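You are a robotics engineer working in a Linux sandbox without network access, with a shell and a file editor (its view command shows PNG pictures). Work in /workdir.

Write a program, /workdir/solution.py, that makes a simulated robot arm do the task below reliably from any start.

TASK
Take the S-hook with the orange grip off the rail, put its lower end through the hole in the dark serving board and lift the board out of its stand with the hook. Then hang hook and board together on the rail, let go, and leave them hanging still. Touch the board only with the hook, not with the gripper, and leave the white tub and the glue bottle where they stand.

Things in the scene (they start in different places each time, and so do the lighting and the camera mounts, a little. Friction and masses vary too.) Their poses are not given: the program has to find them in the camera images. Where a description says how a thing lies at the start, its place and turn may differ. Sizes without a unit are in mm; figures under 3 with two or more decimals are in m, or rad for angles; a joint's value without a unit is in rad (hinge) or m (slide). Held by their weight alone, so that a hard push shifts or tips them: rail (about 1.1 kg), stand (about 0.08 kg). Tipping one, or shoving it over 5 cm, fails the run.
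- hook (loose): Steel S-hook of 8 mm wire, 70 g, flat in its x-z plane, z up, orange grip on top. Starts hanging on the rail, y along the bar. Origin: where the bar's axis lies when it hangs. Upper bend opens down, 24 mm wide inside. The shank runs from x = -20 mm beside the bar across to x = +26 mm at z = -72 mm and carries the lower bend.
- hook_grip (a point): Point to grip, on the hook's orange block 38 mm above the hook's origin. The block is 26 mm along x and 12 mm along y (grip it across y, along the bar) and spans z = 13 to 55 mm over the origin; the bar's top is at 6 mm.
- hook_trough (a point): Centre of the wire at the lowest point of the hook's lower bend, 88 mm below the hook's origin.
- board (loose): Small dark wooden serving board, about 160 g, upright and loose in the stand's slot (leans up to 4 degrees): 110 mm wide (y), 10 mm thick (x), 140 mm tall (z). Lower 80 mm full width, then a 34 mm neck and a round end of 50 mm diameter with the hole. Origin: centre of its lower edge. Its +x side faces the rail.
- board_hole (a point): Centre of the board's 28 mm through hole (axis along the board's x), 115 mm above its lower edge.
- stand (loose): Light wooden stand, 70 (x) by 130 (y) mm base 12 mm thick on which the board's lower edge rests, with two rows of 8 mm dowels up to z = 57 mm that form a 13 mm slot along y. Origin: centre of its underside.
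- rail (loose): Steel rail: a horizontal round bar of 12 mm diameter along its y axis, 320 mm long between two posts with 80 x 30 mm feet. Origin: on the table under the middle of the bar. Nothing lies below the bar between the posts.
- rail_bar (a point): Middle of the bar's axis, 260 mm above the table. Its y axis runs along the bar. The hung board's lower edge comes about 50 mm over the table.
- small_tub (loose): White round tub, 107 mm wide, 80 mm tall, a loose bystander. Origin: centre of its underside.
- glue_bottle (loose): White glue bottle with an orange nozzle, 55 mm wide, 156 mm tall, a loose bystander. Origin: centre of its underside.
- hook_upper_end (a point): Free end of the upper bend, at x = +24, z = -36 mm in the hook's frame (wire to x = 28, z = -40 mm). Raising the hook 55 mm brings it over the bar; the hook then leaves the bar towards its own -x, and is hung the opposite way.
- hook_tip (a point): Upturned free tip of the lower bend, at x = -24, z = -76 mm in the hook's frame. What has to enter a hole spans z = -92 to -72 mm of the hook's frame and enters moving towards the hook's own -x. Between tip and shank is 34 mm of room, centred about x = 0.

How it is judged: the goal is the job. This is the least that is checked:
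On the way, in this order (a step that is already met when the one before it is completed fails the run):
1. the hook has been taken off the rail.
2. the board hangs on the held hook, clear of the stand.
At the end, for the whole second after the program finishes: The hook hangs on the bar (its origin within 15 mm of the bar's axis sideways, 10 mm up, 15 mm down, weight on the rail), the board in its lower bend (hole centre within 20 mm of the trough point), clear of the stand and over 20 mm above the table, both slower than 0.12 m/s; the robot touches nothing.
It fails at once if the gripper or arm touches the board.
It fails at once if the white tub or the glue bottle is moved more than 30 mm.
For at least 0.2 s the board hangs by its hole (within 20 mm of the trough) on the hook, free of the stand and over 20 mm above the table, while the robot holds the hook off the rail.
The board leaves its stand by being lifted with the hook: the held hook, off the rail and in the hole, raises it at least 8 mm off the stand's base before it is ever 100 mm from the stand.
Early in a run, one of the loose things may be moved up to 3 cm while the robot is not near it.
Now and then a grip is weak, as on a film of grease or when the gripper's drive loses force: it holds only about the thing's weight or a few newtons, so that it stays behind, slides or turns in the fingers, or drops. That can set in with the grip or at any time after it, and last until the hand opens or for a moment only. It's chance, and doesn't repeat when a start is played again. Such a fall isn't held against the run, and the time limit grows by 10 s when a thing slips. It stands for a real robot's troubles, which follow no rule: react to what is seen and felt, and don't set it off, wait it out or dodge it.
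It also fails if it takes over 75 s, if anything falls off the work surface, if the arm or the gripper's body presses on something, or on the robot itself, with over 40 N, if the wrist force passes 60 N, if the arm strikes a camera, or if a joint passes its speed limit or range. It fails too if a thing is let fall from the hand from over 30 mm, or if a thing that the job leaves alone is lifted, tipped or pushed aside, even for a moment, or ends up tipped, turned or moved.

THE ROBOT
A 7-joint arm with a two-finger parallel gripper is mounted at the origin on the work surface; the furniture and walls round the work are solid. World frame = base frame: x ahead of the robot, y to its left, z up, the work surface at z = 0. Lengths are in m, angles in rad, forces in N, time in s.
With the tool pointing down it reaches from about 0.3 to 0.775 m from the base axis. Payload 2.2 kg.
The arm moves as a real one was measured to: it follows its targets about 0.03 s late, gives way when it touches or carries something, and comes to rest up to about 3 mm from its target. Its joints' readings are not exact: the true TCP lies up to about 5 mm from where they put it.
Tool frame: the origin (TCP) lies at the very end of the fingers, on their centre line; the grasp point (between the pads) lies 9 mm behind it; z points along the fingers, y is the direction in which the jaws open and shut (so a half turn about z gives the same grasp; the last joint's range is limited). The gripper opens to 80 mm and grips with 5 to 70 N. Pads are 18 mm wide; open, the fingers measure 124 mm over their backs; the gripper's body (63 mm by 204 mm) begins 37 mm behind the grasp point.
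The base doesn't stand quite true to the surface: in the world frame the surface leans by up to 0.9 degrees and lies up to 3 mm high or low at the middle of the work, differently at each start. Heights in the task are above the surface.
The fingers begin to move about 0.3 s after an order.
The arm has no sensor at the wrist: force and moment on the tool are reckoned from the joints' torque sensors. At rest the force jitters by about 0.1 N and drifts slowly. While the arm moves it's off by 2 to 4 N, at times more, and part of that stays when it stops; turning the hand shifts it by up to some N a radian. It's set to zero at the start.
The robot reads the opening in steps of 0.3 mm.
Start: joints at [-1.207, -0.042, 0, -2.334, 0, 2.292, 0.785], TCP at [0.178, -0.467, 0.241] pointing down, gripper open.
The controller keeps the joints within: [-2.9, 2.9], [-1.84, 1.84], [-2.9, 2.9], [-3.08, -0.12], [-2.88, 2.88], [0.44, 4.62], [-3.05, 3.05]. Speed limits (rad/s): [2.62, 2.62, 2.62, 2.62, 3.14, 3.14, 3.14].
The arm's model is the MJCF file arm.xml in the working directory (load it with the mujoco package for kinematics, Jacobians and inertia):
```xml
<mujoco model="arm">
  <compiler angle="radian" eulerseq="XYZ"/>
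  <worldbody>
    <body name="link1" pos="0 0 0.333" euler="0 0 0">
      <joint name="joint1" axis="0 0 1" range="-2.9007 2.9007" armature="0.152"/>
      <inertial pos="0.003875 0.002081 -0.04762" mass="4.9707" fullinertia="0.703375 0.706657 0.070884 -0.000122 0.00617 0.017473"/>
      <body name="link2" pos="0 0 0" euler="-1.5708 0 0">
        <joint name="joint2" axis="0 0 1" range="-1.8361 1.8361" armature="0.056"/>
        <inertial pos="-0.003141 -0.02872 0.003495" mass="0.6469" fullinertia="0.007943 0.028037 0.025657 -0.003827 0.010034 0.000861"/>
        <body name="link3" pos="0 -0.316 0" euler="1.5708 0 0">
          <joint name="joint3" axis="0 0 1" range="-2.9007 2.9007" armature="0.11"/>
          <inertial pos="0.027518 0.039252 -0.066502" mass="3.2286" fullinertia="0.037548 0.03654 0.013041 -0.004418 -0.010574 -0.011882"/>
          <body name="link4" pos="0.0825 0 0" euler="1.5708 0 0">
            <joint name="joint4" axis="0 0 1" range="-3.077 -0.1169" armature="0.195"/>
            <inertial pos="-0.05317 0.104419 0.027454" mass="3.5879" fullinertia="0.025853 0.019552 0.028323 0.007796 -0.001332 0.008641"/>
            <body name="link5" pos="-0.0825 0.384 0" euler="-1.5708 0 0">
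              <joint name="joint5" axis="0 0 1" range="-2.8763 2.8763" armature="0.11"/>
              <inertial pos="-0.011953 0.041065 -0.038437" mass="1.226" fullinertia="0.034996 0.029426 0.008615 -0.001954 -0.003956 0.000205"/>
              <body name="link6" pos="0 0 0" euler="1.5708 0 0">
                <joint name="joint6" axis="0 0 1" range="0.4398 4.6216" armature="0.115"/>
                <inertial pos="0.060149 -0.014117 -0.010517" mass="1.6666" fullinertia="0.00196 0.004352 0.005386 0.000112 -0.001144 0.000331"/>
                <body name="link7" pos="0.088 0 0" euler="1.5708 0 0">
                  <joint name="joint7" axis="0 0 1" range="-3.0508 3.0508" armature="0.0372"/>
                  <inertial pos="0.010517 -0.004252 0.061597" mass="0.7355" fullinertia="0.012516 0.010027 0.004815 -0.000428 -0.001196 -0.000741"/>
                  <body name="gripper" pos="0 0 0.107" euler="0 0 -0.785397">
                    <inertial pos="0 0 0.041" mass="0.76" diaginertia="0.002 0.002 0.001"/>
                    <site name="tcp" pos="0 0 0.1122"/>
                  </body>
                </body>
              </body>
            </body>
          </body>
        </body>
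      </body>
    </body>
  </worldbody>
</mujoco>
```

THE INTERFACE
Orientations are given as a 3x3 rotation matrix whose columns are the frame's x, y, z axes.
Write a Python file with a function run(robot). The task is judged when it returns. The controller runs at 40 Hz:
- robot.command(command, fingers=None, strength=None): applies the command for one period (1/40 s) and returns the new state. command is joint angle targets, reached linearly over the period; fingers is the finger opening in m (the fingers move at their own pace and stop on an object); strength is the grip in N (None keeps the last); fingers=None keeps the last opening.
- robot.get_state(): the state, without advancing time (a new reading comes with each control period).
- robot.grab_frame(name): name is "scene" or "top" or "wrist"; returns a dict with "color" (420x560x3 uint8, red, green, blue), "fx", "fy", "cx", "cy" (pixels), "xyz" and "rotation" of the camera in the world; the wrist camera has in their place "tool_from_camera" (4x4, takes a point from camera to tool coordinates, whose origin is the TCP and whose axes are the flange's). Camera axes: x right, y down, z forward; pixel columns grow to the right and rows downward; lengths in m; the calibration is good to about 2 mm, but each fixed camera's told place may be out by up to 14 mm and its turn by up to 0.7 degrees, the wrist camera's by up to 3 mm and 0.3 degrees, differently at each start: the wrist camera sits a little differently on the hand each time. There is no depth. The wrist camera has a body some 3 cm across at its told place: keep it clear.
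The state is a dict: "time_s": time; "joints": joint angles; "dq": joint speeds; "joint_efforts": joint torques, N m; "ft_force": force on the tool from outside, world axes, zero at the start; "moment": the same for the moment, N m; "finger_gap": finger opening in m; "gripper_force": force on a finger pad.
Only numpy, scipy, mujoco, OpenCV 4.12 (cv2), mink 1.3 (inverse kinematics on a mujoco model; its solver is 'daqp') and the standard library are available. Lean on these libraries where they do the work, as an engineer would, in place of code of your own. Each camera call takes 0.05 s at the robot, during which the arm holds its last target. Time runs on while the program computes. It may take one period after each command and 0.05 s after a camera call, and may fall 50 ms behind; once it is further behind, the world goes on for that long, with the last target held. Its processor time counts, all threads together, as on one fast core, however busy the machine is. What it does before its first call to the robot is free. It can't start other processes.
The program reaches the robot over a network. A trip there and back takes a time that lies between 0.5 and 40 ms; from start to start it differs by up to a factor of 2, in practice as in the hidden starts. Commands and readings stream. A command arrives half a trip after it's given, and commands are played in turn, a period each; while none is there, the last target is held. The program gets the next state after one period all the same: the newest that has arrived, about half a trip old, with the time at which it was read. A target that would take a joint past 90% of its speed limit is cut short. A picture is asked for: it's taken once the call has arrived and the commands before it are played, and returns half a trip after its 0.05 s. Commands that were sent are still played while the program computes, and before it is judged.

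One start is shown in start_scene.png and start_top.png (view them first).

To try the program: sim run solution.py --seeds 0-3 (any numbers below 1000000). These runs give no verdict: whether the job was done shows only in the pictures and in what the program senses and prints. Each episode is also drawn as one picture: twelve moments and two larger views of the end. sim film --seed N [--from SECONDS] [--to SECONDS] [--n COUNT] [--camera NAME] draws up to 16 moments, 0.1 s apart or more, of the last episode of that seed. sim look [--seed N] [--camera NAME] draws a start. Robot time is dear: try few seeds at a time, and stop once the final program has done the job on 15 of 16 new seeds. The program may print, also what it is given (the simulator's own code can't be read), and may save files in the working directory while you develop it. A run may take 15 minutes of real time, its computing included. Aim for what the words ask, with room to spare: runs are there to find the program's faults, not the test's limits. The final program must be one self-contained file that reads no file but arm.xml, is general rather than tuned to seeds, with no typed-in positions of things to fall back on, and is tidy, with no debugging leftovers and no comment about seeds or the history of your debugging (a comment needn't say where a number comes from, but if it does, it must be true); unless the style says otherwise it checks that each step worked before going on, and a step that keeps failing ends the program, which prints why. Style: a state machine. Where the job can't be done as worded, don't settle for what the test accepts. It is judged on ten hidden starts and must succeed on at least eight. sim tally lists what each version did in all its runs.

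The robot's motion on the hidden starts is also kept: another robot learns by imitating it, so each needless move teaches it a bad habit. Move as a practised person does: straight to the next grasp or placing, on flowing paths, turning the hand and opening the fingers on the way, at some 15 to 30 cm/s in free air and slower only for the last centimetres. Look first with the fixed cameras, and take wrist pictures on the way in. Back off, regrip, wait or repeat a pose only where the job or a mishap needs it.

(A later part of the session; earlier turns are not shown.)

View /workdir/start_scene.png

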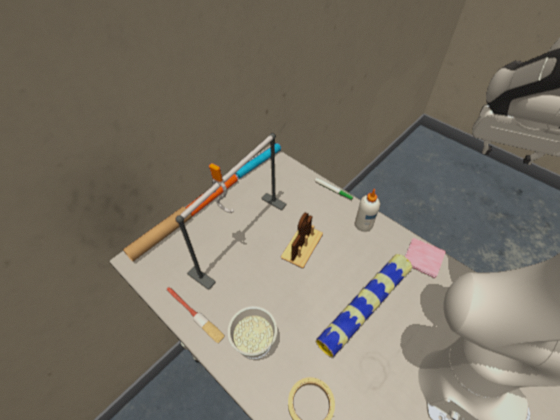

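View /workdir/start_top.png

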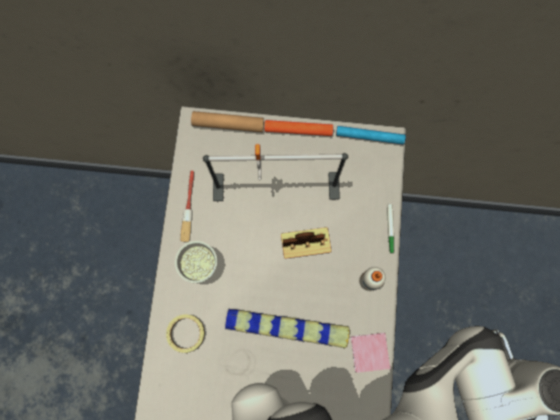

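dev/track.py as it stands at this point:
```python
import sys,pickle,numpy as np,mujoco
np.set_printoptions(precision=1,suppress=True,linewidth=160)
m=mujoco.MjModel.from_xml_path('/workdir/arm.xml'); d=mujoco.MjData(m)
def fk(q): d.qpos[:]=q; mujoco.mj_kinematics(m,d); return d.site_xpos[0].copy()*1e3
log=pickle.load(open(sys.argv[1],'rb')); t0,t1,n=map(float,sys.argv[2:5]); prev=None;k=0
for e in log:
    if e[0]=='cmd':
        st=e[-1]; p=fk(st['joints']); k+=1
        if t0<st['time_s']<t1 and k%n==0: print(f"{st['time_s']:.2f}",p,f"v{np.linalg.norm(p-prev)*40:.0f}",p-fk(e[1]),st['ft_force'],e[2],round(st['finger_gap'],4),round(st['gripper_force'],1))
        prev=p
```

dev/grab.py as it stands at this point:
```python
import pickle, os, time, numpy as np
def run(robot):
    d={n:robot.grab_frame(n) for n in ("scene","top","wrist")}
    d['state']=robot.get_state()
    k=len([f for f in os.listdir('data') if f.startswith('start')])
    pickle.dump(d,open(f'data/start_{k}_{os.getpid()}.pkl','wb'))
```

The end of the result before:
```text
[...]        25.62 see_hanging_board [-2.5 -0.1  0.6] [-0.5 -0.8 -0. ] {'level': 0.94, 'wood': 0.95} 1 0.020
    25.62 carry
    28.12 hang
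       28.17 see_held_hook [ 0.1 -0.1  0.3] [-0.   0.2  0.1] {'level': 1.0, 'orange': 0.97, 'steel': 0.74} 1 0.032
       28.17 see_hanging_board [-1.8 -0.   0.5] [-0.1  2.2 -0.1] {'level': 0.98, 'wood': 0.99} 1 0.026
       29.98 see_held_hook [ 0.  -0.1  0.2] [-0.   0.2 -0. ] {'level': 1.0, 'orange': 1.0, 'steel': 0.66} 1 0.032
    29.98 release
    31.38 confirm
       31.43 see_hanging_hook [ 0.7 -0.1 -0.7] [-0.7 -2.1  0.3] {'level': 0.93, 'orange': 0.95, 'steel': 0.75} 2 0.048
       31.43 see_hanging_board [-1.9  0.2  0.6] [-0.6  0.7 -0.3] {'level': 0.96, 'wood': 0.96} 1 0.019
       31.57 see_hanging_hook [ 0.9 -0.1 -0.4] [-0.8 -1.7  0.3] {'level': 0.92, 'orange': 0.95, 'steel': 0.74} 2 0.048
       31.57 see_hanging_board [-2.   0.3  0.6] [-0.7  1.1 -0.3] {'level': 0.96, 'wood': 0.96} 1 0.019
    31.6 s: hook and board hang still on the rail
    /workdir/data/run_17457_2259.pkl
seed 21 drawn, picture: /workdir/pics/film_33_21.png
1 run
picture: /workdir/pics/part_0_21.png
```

```bash
cd /workdir; python dev/track.py data/run_17457_2259.pkl 5.9 7.6 2 | awk '{print $1,$(NF-1),$NF}' | paste -s -d'|'; python dev/track.py data/run_17187_2015.pkl 4.7 5.9 2 | awk '{print $1,$(NF-1),$NF}' | paste -s -d'|'; sim film --seed 21 --from 13.4 --to 16.7 --n 12 --camera wrist
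```

View /workdir/pics/part_1_21.png

```text
5.97 0.0117 45.0|6.03 0.0117 45.0|6.08 0.012 10.7|6.12 0.012 5.3|6.17 0.0117 45.0|6.28 0.0117 45.0|6.33 0.0117 45.0|6.38 0.0117 45.0|6.42 0.0117 45.0|6.47 0.0117 45.0|6.53 0.0117 45.0|6.58 0.0117 45.0|6.62 0.0117 45.0|6.67 0.0117 45.0|6.72 0.0117 45.0|6.78 0.0117 45.0|6.83 0.0117 45.0|6.88 0.0117 45.0|6.92 0.0117 45.0|6.97 0.0117 45.0|7.03 0.0117 45.0|7.08 0.0117 45.0|7.12 0.0117 45.0|7.17 0.0117 45.0|7.22 0.0117 45.0|7.28 0.0117 45.0|7.33 0.0117 45.0|7.38 0.0117 45.0|7.42 0.0117 45.0|7.47 0.0117 45.0|7.53 0.0117 45.0|7.58 0.0117 45.0
4.75 0.0117 45.0|4.86 0.0117 45.0|4.91 0.012 19.0|4.96 0.012 4.4|5.01 0.012 3.3|5.06 0.012 3.2|5.16 0.012 3.2|5.21 0.012 3.2|5.26 0.012 3.2|5.31 0.012 3.2|5.36 0.012 3.2|5.41 0.012 3.2|5.46 0.012 3.2|5.51 0.012 3.2|5.56 0.012 3.2|5.61 0.012 3.2|5.66 0.012 3.2|5.71 0.012 3.2|5.76 0.012 3.2|5.81 0.012 3.2|5.86 0.012 3.2
picture: /workdir/pics/part_1_21.png
```

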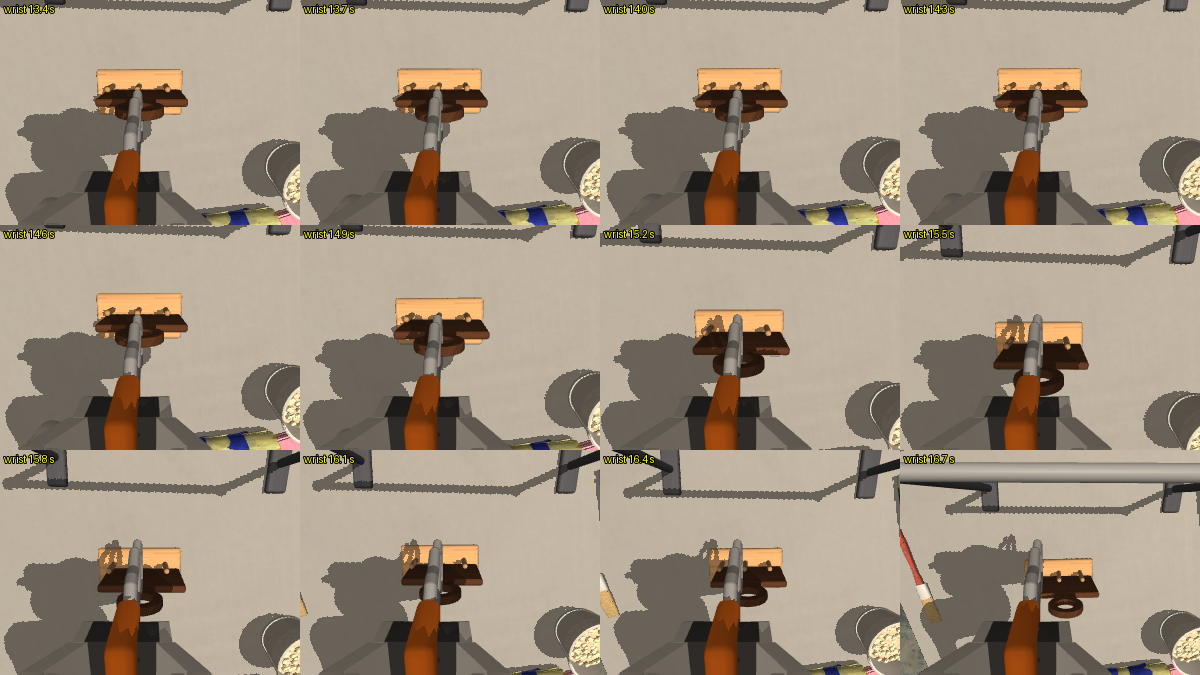

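```bash
cd /workdir; sed -n '1,/^# -* the job/p' solution.py; awk 'length>118' solution.py
```

```text
"""Take the S-hook off the rail, lift the serving board with it and hang both on the rail.

The fixed cameras give rough places. The wrist camera then measures the hook, the bar and
the board by fitting their outlines to its picture. A state machine (Job) does the work.
"""
import itertools
from collections import Counter, deque, namedtuple

import cv2
import mink
import mujoco
import numpy as np
from scipy.spatial.transform import Rotation

MM = 1e-3
DEG = np.pi / 180
PERIOD = 1 / 40


# ---------------------------------------------------------------- poses

def pose(position=(0, 0, 0), rotvec=(0, 0, 0)):
    T = np.eye(4)
    T[:3, :3] = Rotation.from_rotvec(rotvec).as_matrix()
    T[:3, 3] = position
    return T


def offset(x=0, y=0, z=0, pitch=0):
    """A pose from millimetres and a turn about y in degrees."""
    return pose(np.array([x, y, z]) * MM, (0, pitch * DEG, 0))


inv = np.linalg.inv


def apply(T, points):
    return np.asarray(points) @ T[:3, :3].T + T[:3, 3]


def rotvec_of(R):
    return Rotation.from_matrix(R[:3, :3]).as_rotvec()


def turned(T, rotvec):
    """T turned about its own origin, by a rotation vector in world axes."""
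    return pose(T[:3, 3], rotvec) @ pose(-T[:3, 3]) @ T


def distance(A, B):
    return np.linalg.norm(A[:3, 3] - B[:3, 3])


def upright(T):
    """The pose with the same place and heading as T, and its z axis vertical."""
    return pose(T[:3, 3], (0, 0, np.arctan2(-T[0, 1], T[1, 1])))


def unit(v):
    return v / np.maximum(np.linalg.norm(v, axis=-1, keepdims=True), 1e-12)


def spread(T, mm, degrees):
    """Covariance of pose T from the standard deviations along and about its own axes."""
    axes = np.kron(np.eye(2), T[:3, :3]) * np.r_[np.multiply(mm, MM), np.multiply(degrees, DEG)]
    return axes @ axes.T


# ---------------------------------------------------------------- shapes

# A part is the convex hull of its points, grown by its radius.
Part = namedtuple("Part", "points radius material")


def part(points, radius, material):
    return Part(np.array(points, float) * MM, radius * MM, material)


def box(low, high, radius, material):
    corners = itertools.product(*zip(np.add(low, radius), np.subtract(high, radius)))
    return part(list(corners), radius, material)


def placed(parts, T):
    return [p._replace(points=apply(T, p.points)) for p in parts]


WIRE_XZ = [(24, -36), (16, -20), (16, -6), (14, 2), (8, 8), (-8, 8), (-14, 2), (-16, -6),
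           (-16, -19), (-10, -31), (15, -59.5), (22, -72), (18.5, -81.5), (8, -87), (0, -88),
           (-18.5, -83), (-24, -76)]
WIRE = [part([(a[0], 0, a[1]), (b[0], 0, b[1])], 4, "steel") for a, b in zip(WIRE_XZ, WIRE_XZ[1:])]
BLOCK = [box((-13, -6, 13), (13, 6, 55), 4, "orange")]
HOOK = BLOCK + WIRE
BAR = [part([(0, -75, 0), (0, 75, 0)], 6, "steel")]
# The board's frame has its origin at the centre of the hole.
BOARD = [box((-5, -55, -115), (5, 55, -35), 2.5, "wood"),
         box((-5, -17, -40), (5, 17, -15), 0.5, "wood"),
         part([(x, 24.5 * np.cos(a), 24.5 * np.sin(a))
               for x in (-4.5, 4.5) for a in np.arange(24) * 15 * DEG], 0.5, "wood")]

BAR_HEIGHT = 260 * MM
POST_SPACING = 320 * MM
STAND_SIZE = (130 * MM, 70 * MM)
STAND_HEIGHT = 12 * MM
HOLE_HEIGHT = STAND_HEIGHT + 115 * MM
BLOCK_WIDTH = 12 * MM
TROUGH = offset(z=-88)
GRASP = pose((0, 0, 29 * MM), (np.pi, 0, 0))    # the tool in the hook's frame


def fingers(gap):
    """The two fingers in the tool's frame."""
    return [part([(x * wide, side * (gap / MM / 2 + y * thick), z)
                  for x in (-1, 1) for y in (0, 1)
                  for wide, thick, z in ((9, 15, 0), (9.5, 20, -18), (11, 28, -46))], 0.5, "finger")
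            for side in (-1, 1)]


# ---------------------------------------------------------------- pictures

def sample(image, uv):
    rows = uv.reshape(-1, uv.shape[-2], 2).astype(np.float32)
    values = cv2.remap(image, rows, None, cv2.INTER_LINEAR, borderMode=cv2.BORDER_REPLICATE)
    return values.reshape(uv.shape[:-1] + image.shape[2:])


class View:
    """A picture and the pose of the camera that took it."""

    def __init__(self, frame, T):
        self.rgb = frame["color"].astype(np.float32)
        self.eye, self.axes = T[:3, 3], T[:3, :3]
        self.focal = np.array([frame["fx"], frame["fy"]])
        self.centre = np.array([frame["cx"], frame["cy"]])
        r, g, _ = np.log(self.rgb[::8, ::8] + 4).reshape(-1, 3).T
        self.table_redness, self.table_green = np.median(r - g), np.percentile(g, 75)

    def project(self, points):
        p = (points - self.eye) @ self.axes
        return p[..., :2] / np.maximum(p[..., 2:], 0.01) * self.focal + self.centre

    def at(self, image, points):
        return sample(image, self.project(points))

    def inside(self, uv):
        return np.all((uv > 4) & (uv < np.array(self.rgb.shape[1::-1]) - 5), axis=-1)

    def tint(self, rgb, material):
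        """A colour measure, little changed by shade, that is higher by about 1 or more on the
        material than on what lies around it."""
        r, g, b = np.moveaxis(rgb, -1, 0) + 4
        if material == "orange":
            return (r - b) / (r + 10) / 0.25
        if material == "wood":
            brown = np.clip((np.log(r / g) - self.table_redness) / 0.15, 0, 1)
            return brown * (0.5 + self.table_green - np.log(g))
        return np.log(b / r) / 0.08


def orangeness(rgb):
    """0 to 1: near 1 for the hook's grip, low for the paler stand, 0 for reds and yellows."""
    r, g, b = np.moveaxis(rgb, -1, 0)
    hue, saturation = (g - b) / np.maximum(r - b, 1), (r - b) / (r + 10)
    return ((hue > 0.28) & (hue < 0.62)) * np.clip((saturation - 0.5) / 0.3, 0, 1)


# ---------------------------------------------------------------- rough places (fixed cameras)

CELL = 3 * MM
# Points of the work surface within the arm's reach.
SURFACE = np.stack(np.meshgrid(np.arange(0.25, 0.85, CELL), np.arange(-0.4, 0.4, CELL), [0.0],
                               indexing="ij"), axis=-1)[:, :, 0]


def find_rail(view):
    """Pose of the bar's middle: between two thin dark uprights a bar's length apart."""
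    brightness = np.log(view.rgb + 4).mean(axis=2)
    thin_dark = cv2.morphologyEx(brightness, cv2.MORPH_BLACKHAT, np.ones((19, 19), np.uint8))
    thin_dark = np.sqrt(np.minimum(thin_dark, 1))
    post = [(0, 0, z) for z in np.linspace(0.02, BAR_HEIGHT - 0.01, 12)]
    foot = [(x, 0, 0.005) for x in (-0.036, -0.028, 0.028, 0.036)]
    score = np.mean([view.at(thin_dark, SURFACE + point) for point in post + foot], axis=0)
    peaks = (score == cv2.dilate(score, np.ones((7, 7), np.uint8))) & (score > 0.5)
    posts, scores = SURFACE[peaks], score[peaks]
    span = posts[None] - posts[:, None]
    fits = (span[..., 1] > abs(span[..., 0])) & (abs(np.linalg.norm(span, axis=2) - POST_SPACING) < 0.025)
    if not fits.any():
        return None
    a, b = np.unravel_index(np.argmax(fits * np.minimum.outer(scores, scores)), fits.shape)
    return pose((posts[a] + posts[b]) / 2 + (0, 0, BAR_HEIGHT),
                (0, 0, np.arctan2(-span[a, b, 0], span[a, b, 1])))


def find_hook(views):
    """Poses of the bar's middle and of the hook: where the cameras see orange just above the bar."""
    seen = [(view, rail) for view in views if (rail := find_rail(view)) is not None]
    if not seen:
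        return None, None
    along = np.arange(-0.14, 0.14, 2 * MM)
    above_bar = np.outer(along, (0, 1, 0)) + (0, 0, 38 * MM)
    orange = sum(view.at(cv2.GaussianBlur(orangeness(view.rgb), (0, 0), 2), apply(rail, above_bar))
                 for view, rail in seen)
    middle = upright(np.mean([rail for _, rail in seen], axis=0))
    return middle, middle @ pose((0, along[orange.argmax()], 0)) if orange.max() > 0.2 else None


def find_board(top):
    """Pose of the standing board: on a wood-coloured patch of the stand's size, dark in part."""
    colour = np.log(top.at(top.rgb, SURFACE + (0, 0, STAND_HEIGHT)) + 4)
    warmth, brightness = colour[..., 0] - colour[..., 2], colour.mean(axis=2)
    table = np.median(warmth[brightness > np.percentile(brightness, 60)])
    mask = cv2.morphologyEx((warmth > table + 0.2).astype(np.uint8), cv2.MORPH_CLOSE, np.ones((3, 3), np.uint8))
    best, best_misfit = None, 0.04
    for contour in cv2.findContours(mask, cv2.RETR_EXTERNAL, cv2.CHAIN_APPROX_NONE)[0]:
        (column, row), (length, width), angle = cv2.minAreaRect(contour)
        if length < width:
            length, width, angle = width, length, angle + 90
        misfit = np.linalg.norm(np.array([length, width]) * CELL - STAND_SIZE)
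        if misfit < best_misfit:
            patch = brightness[cv2.drawContours(np.zeros_like(mask), [contour], 0, 1, -1) > 0]
            if np.percentile(patch, 75) - np.percentile(patch, 8) > 0.4:
                best_misfit = misfit
                best = pose(SURFACE[0, 0] + (row * CELL, column * CELL, HOLE_HEIGHT),
                            (0, 0, ((90 - angle) % 180 - 90) * DEG))
    return best


# ---------------------------------------------------------------- outline fitting (wrist camera)

# matched: the share of the outline that lies on edges, per material, and for its "level"
# stretches, which face along the thing's x-z plane.
Fit = namedtuple("Fit", "pose matched")


def trace(view, parts, mask):
    """Points on each part's outline, their outward normals and materials. Paints the parts in mask."""
    points, normals, materials = [], [], []
    for p in parts:
        hull = p.points[cv2.convexHull(view.project(p.points).astype(np.float32), returnPoints=False)[:, 0]]
        after, before = np.r_[1:len(hull), 0], np.arange(len(hull)) - 1
        ray = unit(hull - view.eye)
        side = unit(np.cross(ray[after], ray))
        corner = unit(np.cross(side - side[before], ray))
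        rim = np.stack([hull + p.radius * corner, hull + p.radius * side, hull[after] + p.radius * side], axis=1)
        uv = view.project(rim)
        cv2.fillConvexPoly(mask, np.round(uv.reshape(-1, 2)).astype(np.int32), 1)
        count = np.minimum(np.round(np.linalg.norm(uv[:, 2] - uv[:, 1], axis=1) / 5), 25).astype(int)
        edge = np.repeat(np.arange(len(hull)), count)
        share = (np.arange(len(edge)) - (np.cumsum(count) - count)[edge] + 0.5) / count[edge]
        at, normal = hull[edge] + share[:, None] * (hull[after] - hull)[edge], side[edge]
        if p.radius > 3 * MM:
            at = np.r_[at, hull, hull, hull]
            normal = np.r_[normal, corner, unit(corner + side), unit(corner + side[before])]
        points.append(at + p.radius * normal)
        normals.append(normal)
        materials += [p.material] * len(at)
    return np.concatenate(points), np.concatenate(normals), np.array(materials)


def cover(view, parts):
    """Mask of what the parts hide."""
    mask = np.zeros(view.rgb.shape[:2], np.uint8)
    trace(view, parts, mask)
    return mask


def outline(view, parts, T, hidden):
    """The visible outline of the parts together, at pose T."""
    mask = hidden.copy()
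    points, normals, materials = trace(view, placed(parts, T), mask)
    uv = view.project(points)
    outward = unit(view.project(points + MM * normals) - uv)
    beside = uv + 3 * outward
    # Seen from above, the block lies in front of the steel.
    covered = np.where(materials == "orange", sample(hidden, beside), sample(mask, beside))
    keep = view.inside(uv) & (covered == 0)
    return points[keep], normals[keep], materials[keep]


def find_edges(view, uv, outward, materials, reach):
    """How far outward from each pixel the material's edge lies, and whether one was found."""
    steps = np.arange(-reach - 4, reach + 5)
    line = uv[:, None] + steps[:, None] * outward[:, None]
    across = outward[:, None, ::-1] * (1, -1)
    rgb = sum(sample(view.rgb, line + k * across) for k in (-1, 0, 1)) / 3
    tints = np.zeros(rgb.shape[:2])
    for material in set(materials):
        tints[materials == material] = view.tint(rgb[materials == material], material)
    drop = (tints[:, :-8] + tints[:, 1:-7] - tints[:, 7:-1] - tints[:, 8:]) / 2
    slope = np.linalg.norm(rgb[:, 4:-2] - rgb[:, 2:-4], axis=2)
    left, mid, right = slope[:, :-2], slope[:, 1:-1], slope[:, 2:]
    peak = (mid >= left) & (mid >= right) & (mid > 4)
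    score = peak * np.sqrt(mid) * np.clip(drop - 0.3, 0, 1) * (1 - 0.5 * (steps[4:-4] / reach) ** 2)
    best = np.arange(len(uv)), score.argmax(axis=1)
    fraction = 0.5 * (left - right)[best] / np.minimum((left - 2 * mid + right)[best], -1e-6)
    return steps[4 + best[1]] + np.clip(fraction, -0.5, 0.5), score[best] > 0


def fit(view, parts, prior, cov, hidden, start=None, reaches=(12, 7, 4, 3)):
    """The pose at which the parts' outline lies on the picture's edges, given a Gaussian prior."""
    T = prior if start is None else start
    information = inv(cov)
    for reach in reaches:
        points, normals, materials = outline(view, parts, T, hidden)
        if len(points) < 5:
            return Fit(prior, Counter())
        uv = view.project(points)
        outward = (view.project(points + MM * normals) - uv) / MM
        gap, found = find_edges(view, uv, unit(outward), materials, reach)
        J = np.c_[normals, np.cross(points - T[:3, 3], normals)] * np.linalg.norm(outward, axis=1)[:, None]
        from_prior = np.r_[T[:3, 3] - prior[:3, 3], rotvec_of(T @ inv(prior))]
        step = np.zeros(6)
        for tolerance in reach * np.array([1, 0.4, 0.2, 0.2]):
            weight = 0.5 * found / (1 + ((gap - J @ step) / tolerance) ** 2)
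            A = J.T @ (weight[:, None] * J) + information
            step = np.linalg.solve(A, J.T @ (weight * gap) - information @ from_prior)
        T = pose(step[:3]) @ turned(T, step[3:])
    good = found & (abs(gap - J @ step) < 1.3)
    matched = Counter({m: good[materials == m].sum() / max((materials == m).sum(), 30) for m in set(materials)})
    level = abs(normals @ T[:3, 1]) < 0.7
    matched["level"] = good[level].sum() / max(level.sum(), 6)
    return Fit(T, matched)


def search(view, parts, T, hidden):
    """T shifted horizontally, by up to about 6 cm, to where the parts (of one material) stand out best."""
    material = parts[0].material
    for radius, spacing in ((60 * MM, 4 * MM), (12 * MM, 2 * MM)):
        points, normals, _ = outline(view, parts, T, np.zeros_like(hidden))
        if len(points) < 5:
            break
        some = slice(None, None, len(points) // 40 + 1)
        steps = np.arange(-radius, radius + MM, spacing)
        shifts = np.array([(x, y, 0) for x in steps for y in steps if np.hypot(x, y) <= radius])
        points, normals = points[some] + shifts[:, None], normals[some]
        inner, outer = (view.at(view.rgb, points + k * MM * normals) for k in (-3.5, 3.5))
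        score = np.clip(view.tint(inner, material) - view.tint(outer, material), -1, 1)
        score *= orangeness(inner) if material == "orange" else inner[..., 1] < outer[..., 1] + 10
        score *= view.at(hidden, points) == 0
        T = pose(shifts[score.sum(axis=1).argmax()]) @ T
    return T


# ---------------------------------------------------------------- motion

FAST, CARRY, NEAR, FINE = 0.30, 0.22, 0.10, 0.06    # speeds, m/s
ACCELERATION = 1.0    # m/s^2, before smoothing
CORNERING = 0.4    # m/s^2
SMOOTHING = 15    # periods: about one cycle of the arm's own wobble
GRIP_FORCE = 45    # N
TURN_RADIUS = 0.25    # a turn counts as the path of a point this far from its axis


def rounded(nodes, speeds):
    """Points and speed limits along a polygon whose corners are rounded up to the shorter side's middle."""
    sides = np.diff(nodes, axis=0)
    lengths, directions = np.linalg.norm(sides, axis=1), unit(sides)
    cuts = np.r_[0, np.minimum(lengths[:-1], lengths[1:]) / 2, 0]
    u = np.linspace(0, 1, 60, endpoint=False)[:, None]
    path, limit = [], []
    for k, direction in enumerate(directions):
        begin, end = nodes[k] + cuts[k] * direction, nodes[k + 1] - cuts[k + 1] * direction
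        path.append(begin + u * (end - begin))
        limit.append(np.full(len(u), speeds[k]))
        if k + 1 < len(sides):
            onward = nodes[k + 1] + cuts[k + 1] * directions[k + 1]
            path.append((1 - u) ** 2 * end + 2 * u * (1 - u) * nodes[k + 1] + u ** 2 * onward)
            limit.append(np.linspace(speeds[k], speeds[k + 1], len(u)))
    return np.vstack(path + [nodes[-1]]), np.concatenate(limit + [speeds[-1:]])


def timed(path, limit):
    """The path's points, one a period, from rest to rest within its speed limits."""
    travelled = np.r_[0, np.cumsum(np.linalg.norm(np.diff(path, axis=0), axis=1))]
    s = np.linspace(0, max(travelled[-1], 1e-6), int(travelled[-1] / MM) + 5)
    path = np.transpose([np.interp(s, travelled, column) for column in path.T])
    bend = np.linalg.norm(np.gradient(np.gradient(path, s, axis=0), s, axis=0), axis=1)
    limit = np.minimum(np.interp(s, travelled, limit), np.sqrt(CORNERING / (bend + 1e-6)))
    # Slow stretches are lengthened, so that they stay slow after smoothing.
    limit = np.where(abs(s[:, None] - s) <= 0.35 * SMOOTHING * PERIOD * limit, limit, np.inf).min(axis=1)
    limit[[0, -1]] = 0
    gain = 2 * ACCELERATION * s
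    squared = np.minimum(np.minimum.accumulate(limit ** 2 - gain) + gain,
                         np.minimum.accumulate((limit ** 2 + gain)[::-1])[::-1] - gain)
    speed = np.sqrt(np.maximum(squared, 1e-10))
    times = np.r_[0, np.cumsum(2 * np.diff(s) / (speed[1:] + speed[:-1]))]
    ticks = np.arange(2 - SMOOTHING, times[-1] / PERIOD + SMOOTHING) * PERIOD
    progress = np.convolve(np.interp(ticks, times, s), np.ones(SMOOTHING) / SMOOTHING, "valid")
    return np.transpose([np.interp(progress, s, column) for column in path.T])


def trajectory(start, legs, swing_period=0):
    """Poses, one a period, from start along legs of (end pose, speed).

    With a swing_period, half of all but the vertical motion comes half a swing late, so that a
    hanging load is not set swinging.
    """
    ends, speeds = zip(*legs)
    nodes = np.array([np.r_[(T - start)[:3, 3], TURN_RADIUS * rotvec_of(T @ inv(start))] for T in (start, *ends)])
    samples = timed(*rounded(nodes, speeds))
    late = round(swing_period / 2 / PERIOD)
    first, second = (np.pad(samples, (pad, (0, 0)), "edge") for pad in ((0, late), (late, 0)))
    samples = first + (second - first) * (0.5, 0.5, 0, 0.5, 0.5, 0.5)
    return [pose(x[:3]) @ turned(start, x[3:] / TURN_RADIUS) for x in samples]


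class Arm:
    """Moves the tool along poses, and trims out the small lag that friction and load leave."""

    def __init__(self, robot):
        self.robot = robot
        model = mujoco.MjModel.from_xml_path("arm.xml")
        self.state = robot.get_state()
        self.planned = mink.Configuration(model, self.state["joints"])
        self.measured = mink.Configuration(model)
        self.tool_task = mink.FrameTask("tcp", "site", position_cost=1.0, orientation_cost=0.5)
        self.elbow_task = mink.PostureTask(model, cost=[0, 0, 0.01, 0, 0, 0, 0])
        self.elbow_task.set_target(self.planned.q)
        self.limits = [mink.ConfigurationLimit(model, min_distance_from_limits=0.05)]
        self.recent = deque([self.planned.q] * 3, maxlen=3)
        self.trim = np.zeros(model.nq)
        self.target = self.previous = self.tool()
        self.opening = self.state["finger_gap"]

    def tool(self):
        self.measured.update(self.state["joints"])
        return self.measured.get_transform_frame_to_world("tcp", "site").as_matrix()

    def step(self, target):
        self.previous, self.target = self.target, target
        self.tool_task.set_target(mink.SE3.from_matrix(target))
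        for _ in range(2):
            change = mink.solve_ik(self.planned, [self.tool_task, self.elbow_task], 1.0, "daqp",
                                   damping=1e-5, limits=self.limits)
            self.planned.integrate_inplace(change, 1.0)
        self.recent.append(self.planned.q)
        self.state = self.robot.command(self.planned.q + self.trim, self.opening, GRIP_FORCE)
        if distance(self.previous, target) < NEAR * PERIOD:
            lag = self.recent[0] - self.state["joints"]
            self.trim = np.clip(self.trim + 2.5 * PERIOD * lag, -0.008, 0.008)

    def wait(self, seconds):
        for _ in range(round(seconds / PERIOD)):
            self.step(self.target)

    def wait_for(self, condition, seconds):
        for _ in range(round(seconds / PERIOD)):
            if condition(self.state):
                return True
            self.step(self.target)
        return False

    def brake(self):
        """Come to rest smoothly in the middle of a move."""
        shift, turn = (self.target - self.previous)[:3, 3], rotvec_of(self.target @ inv(self.previous))
        for share in (0.8, 0.6, 0.4, 0.2, 0.1, 0):
            self.step(pose(share * shift) @ turned(self.target, share * turn))

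    def wrist_view(self):
        """A wrist picture and the tool's pose when it was taken."""
        frame = self.robot.grab_frame("wrist")
        self.state = self.robot.get_state()
        tool = self.tool()
        return View(frame, tool @ frame["tool_from_camera"]), tool

    def fixed_view(self, name):
        frame = self.robot.grab_frame(name)
        T = pose(frame["xyz"])
        T[:3, :3] = frame["rotation"]
        return View(frame, T)


# ---------------------------------------------------------------- the job
```

```bash
cd /workdir; python - <<'E'
s=open('solution.py').read()
a=s.index("def find_hook(views):"); b=s.index("def find_board(top):")
s=s[:a]+'''def find_hook(views):
    """Poses of the bar's middle and of the hook: where the cameras see orange just above the bar."""
    along = np.arange(-0.14, 0.14, 2 * MM)
    above_bar = np.outer(along, (0, 1, 0)) + (0, 0, 38 * MM)
    seen = [(rail, view.at(cv2.GaussianBlur(orangeness(view.rgb), (0, 0), 2), apply(rail, above_bar)))
            for view in views if (rail := find_rail(view)) is not None]
    seen = sorted((item for item in seen if item[1].max() > 0.15), key=lambda item: -item[1].max())
    if not seen:
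        return None, None
    # A camera that disagrees with the clearer one is left out.
    rails, orange = zip(*(item for item in seen if distance(item[0], seen[0][0]) < 0.06))
    middle = upright(np.mean(rails, axis=0))
    return middle, middle @ pose((0, along[sum(orange).argmax()], 0))


'''+s[b:]
s=s.replace('''# matched: the share of the outline that lies on edges, per material, and for its "level"
# stretches, which face along the thing's x-z plane.''','''# matched: the share of the outline that lies on edges, for each material and for "level", the
# stretches that run mostly along the thing's y axis and so fix its x, its z and its pitch.''')
s=s.replace('''    return [p._replace(points=apply(T, p.points)) for p in parts]


WIRE_XZ''','''    return [p._replace(points=apply(T, p.points)) for p in parts]


# The middle line of the hook's wire, from its upper end to its tip (x, z in mm).
WIRE_XZ''')
s=s.replace('''    """The two fingers in the tool's frame."""''','''    """The two fingers in the tool's frame; the second is on the wrist camera's side."""''')
open('solution.py','w').write(s)
E
sim run dev/grab.py --seeds 30-45 | grep -c ran; python - <<'E'
import sys; sys.path.insert(0,'/workdir')
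import solution as S, pickle, glob, numpy as np
np.set_printoptions(precision=3,suppress=True)
for f in sorted(glob.glob('/workdir/data/start_*'),key=lambda f:int(f.split('_')[1])):
    d=pickle.load(open(f,'rb')); vs=[]
    for n in('top','scene'):
        T=S.pose(d[n]['xyz']); T[:3,:3]=d[n]['rotation']; vs.append(S.View(d[n],T))
    r=[S.find_rail(v) for v in vs]; m,h=S.find_hook(vs); b=S.find_board(vs[0])
    print(f[-11:-4],round(S.distance(*r)*1e3),[None if (x:=S.find_hook([v]))[1] is None else round((S.inv(x[0])@x[1])[1,3]*1e3) for v in vs],h[:2,3],None if b is None else ((S.inv(m)@b)[:2,3],round(np.degrees(S.rotvec_of(S.inv(m)@b)[2]))))
E
```

```text
16
t_0_954 18 [68, 52] [0.579 0.089] (array([-0.158,  0.049]), -9)
t_1_955 15 [-14, -12] [0.648 0.043] (array([-0.172, -0.011]), 4)
t_2_993 31 [38, 36] [0.661 0.106] (array([-0.099, -0.03 ]), 15)
t_3_996 18 [-10, -10] [ 0.673 -0.074] (array([-0.166,  0.084]), -2)
t_4_995 12 [-20, -18] [ 0.644 -0.047] (array([-0.278,  0.097]), 44)
t_5_997 11 [-22, -22] [0.597 0.04 ] (array([-0.101, -0.014]), -5)
_6_1026 17 [None, 24] [ 0.575 -0.006] (array([-0.149, -0.08 ]), 32)
_7_1029 21 [64, 78] [0.557 0.122] (array([-0.115, -0.021]), -15)
_8_1032 11 [-18, -16] [0.673 0.022] (array([-0.176,  0.062]), -29)
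_9_1040 25 [72, 70] [0.626 0.083] (array([-0.175, -0.05 ]), -47)
10_1058 5 [-64, -62] [ 0.625 -0.096] (array([-0.175,  0.012]), -20)
11_1061 11 [74, 76] [0.647 0.029] (array([-0.101,  0.04 ]), -6)
12_2368 32 [-82, -84] [ 0.656 -0.098] (array([-0.116,  0.003]), 27)
13_2367 26 [80, 82] [0.547 0.059] (array([-0.032,  0.043]), 31)
14_2366 11 [-22, -22] [0.64  0.033] (array([-0.123, -0.005]), -3)
15_2365 19 [62, 60] [0.558 0.013] (array([-0.15 ,  0.061]), -6)
16_2400 17 [-88, -80] [ 0.583 -0.108] (array([0.027, 0.037]), -56)
17_2397 20 [50, 46] [0.59  0.112] (array([-0.171, -0.013]), 1)
18_2406 8 [-8, -2] [ 0.603 -0.022] (array([-0.095, -0.04 ]), -17)
19_2403 17 [2, 2] [ 0.522 -0.012] (array([-0.1  , -0.014]), -2)
20_2430 25 [-78, -76] [ 0.554 -0.094] (array([-0.008,  0.016]), 0)
21_2433 8 [50, 98] [0.579 0.019] (array([-0.125, -0.02 ]), 19)
22_2439 17 [-26, -34] [ 0.559 -0.051] (array([-0.13 ,  0.097]), -9)
23_2436 40 [74, 72] [0.666 0.047] (array([-0.19 ,  0.013]), -18)
24_2462 7 [None, 80] [0.578 0.112] (array([-0.162, -0.112]), -15)
25_2465 5 [-48, -48] [ 0.66  -0.141] (array([-0.223,  0.025]), -2)
26_2481 29 [48, 48] [0.567 0.102] (array([-0.091,  0.094]), 12)
27_2478 5 [62, 58] [0.58  0.104] (array([-0.093,  0.064]), -21)
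```

```bash
cd /workdir; cat > dev/mont2.py <<'E'
import sys; sys.path.insert(0,'/workdir')
import solution as S, pickle, glob, numpy as np, cv2
rows=[[],[]]
for k in sys.argv[1:]:
    d=pickle.load(open(glob.glob(f'/workdir/data/start_{k}_*')[0],'rb')); vs=[]
    for n in('top','scene'):
        T=S.pose(d[n]['xyz']); T[:3,:3]=d[n]['rotation']; vs.append(S.View(d[n],T))
    b=S.find_board(vs[0])
    for v,row,(x0,y0) in zip(vs,rows,((160,90),(140,110))):
        im=cv2.resize(v.rgb.astype(np.uint8)[...,::-1],None,fx=2,fy=2,interpolation=cv2.INTER_CUBIC); r=S.find_rail(v); h=S.find_hook([v])[1]
        for p in list(S.apply(r,[(0,y,z) for y in(-.16,.16) for z in(0,-.26)]))+[b[:3,3]]+([] if h is None else [S.apply(h,[0,0,.038])]): cv2.circle(im,tuple((v.project(p)*2).astype(int)),4,(0,255,0),1)
        row.append(im[2*y0:2*y0+480,2*x0:2*x0+490])
cv2.imwrite('/workdir/pics/fr.png',np.vstack([np.hstack(r) for r in rows]))
E
python dev/mont2.py 13 16 20 21
```

View /workdir/pics/fr.png

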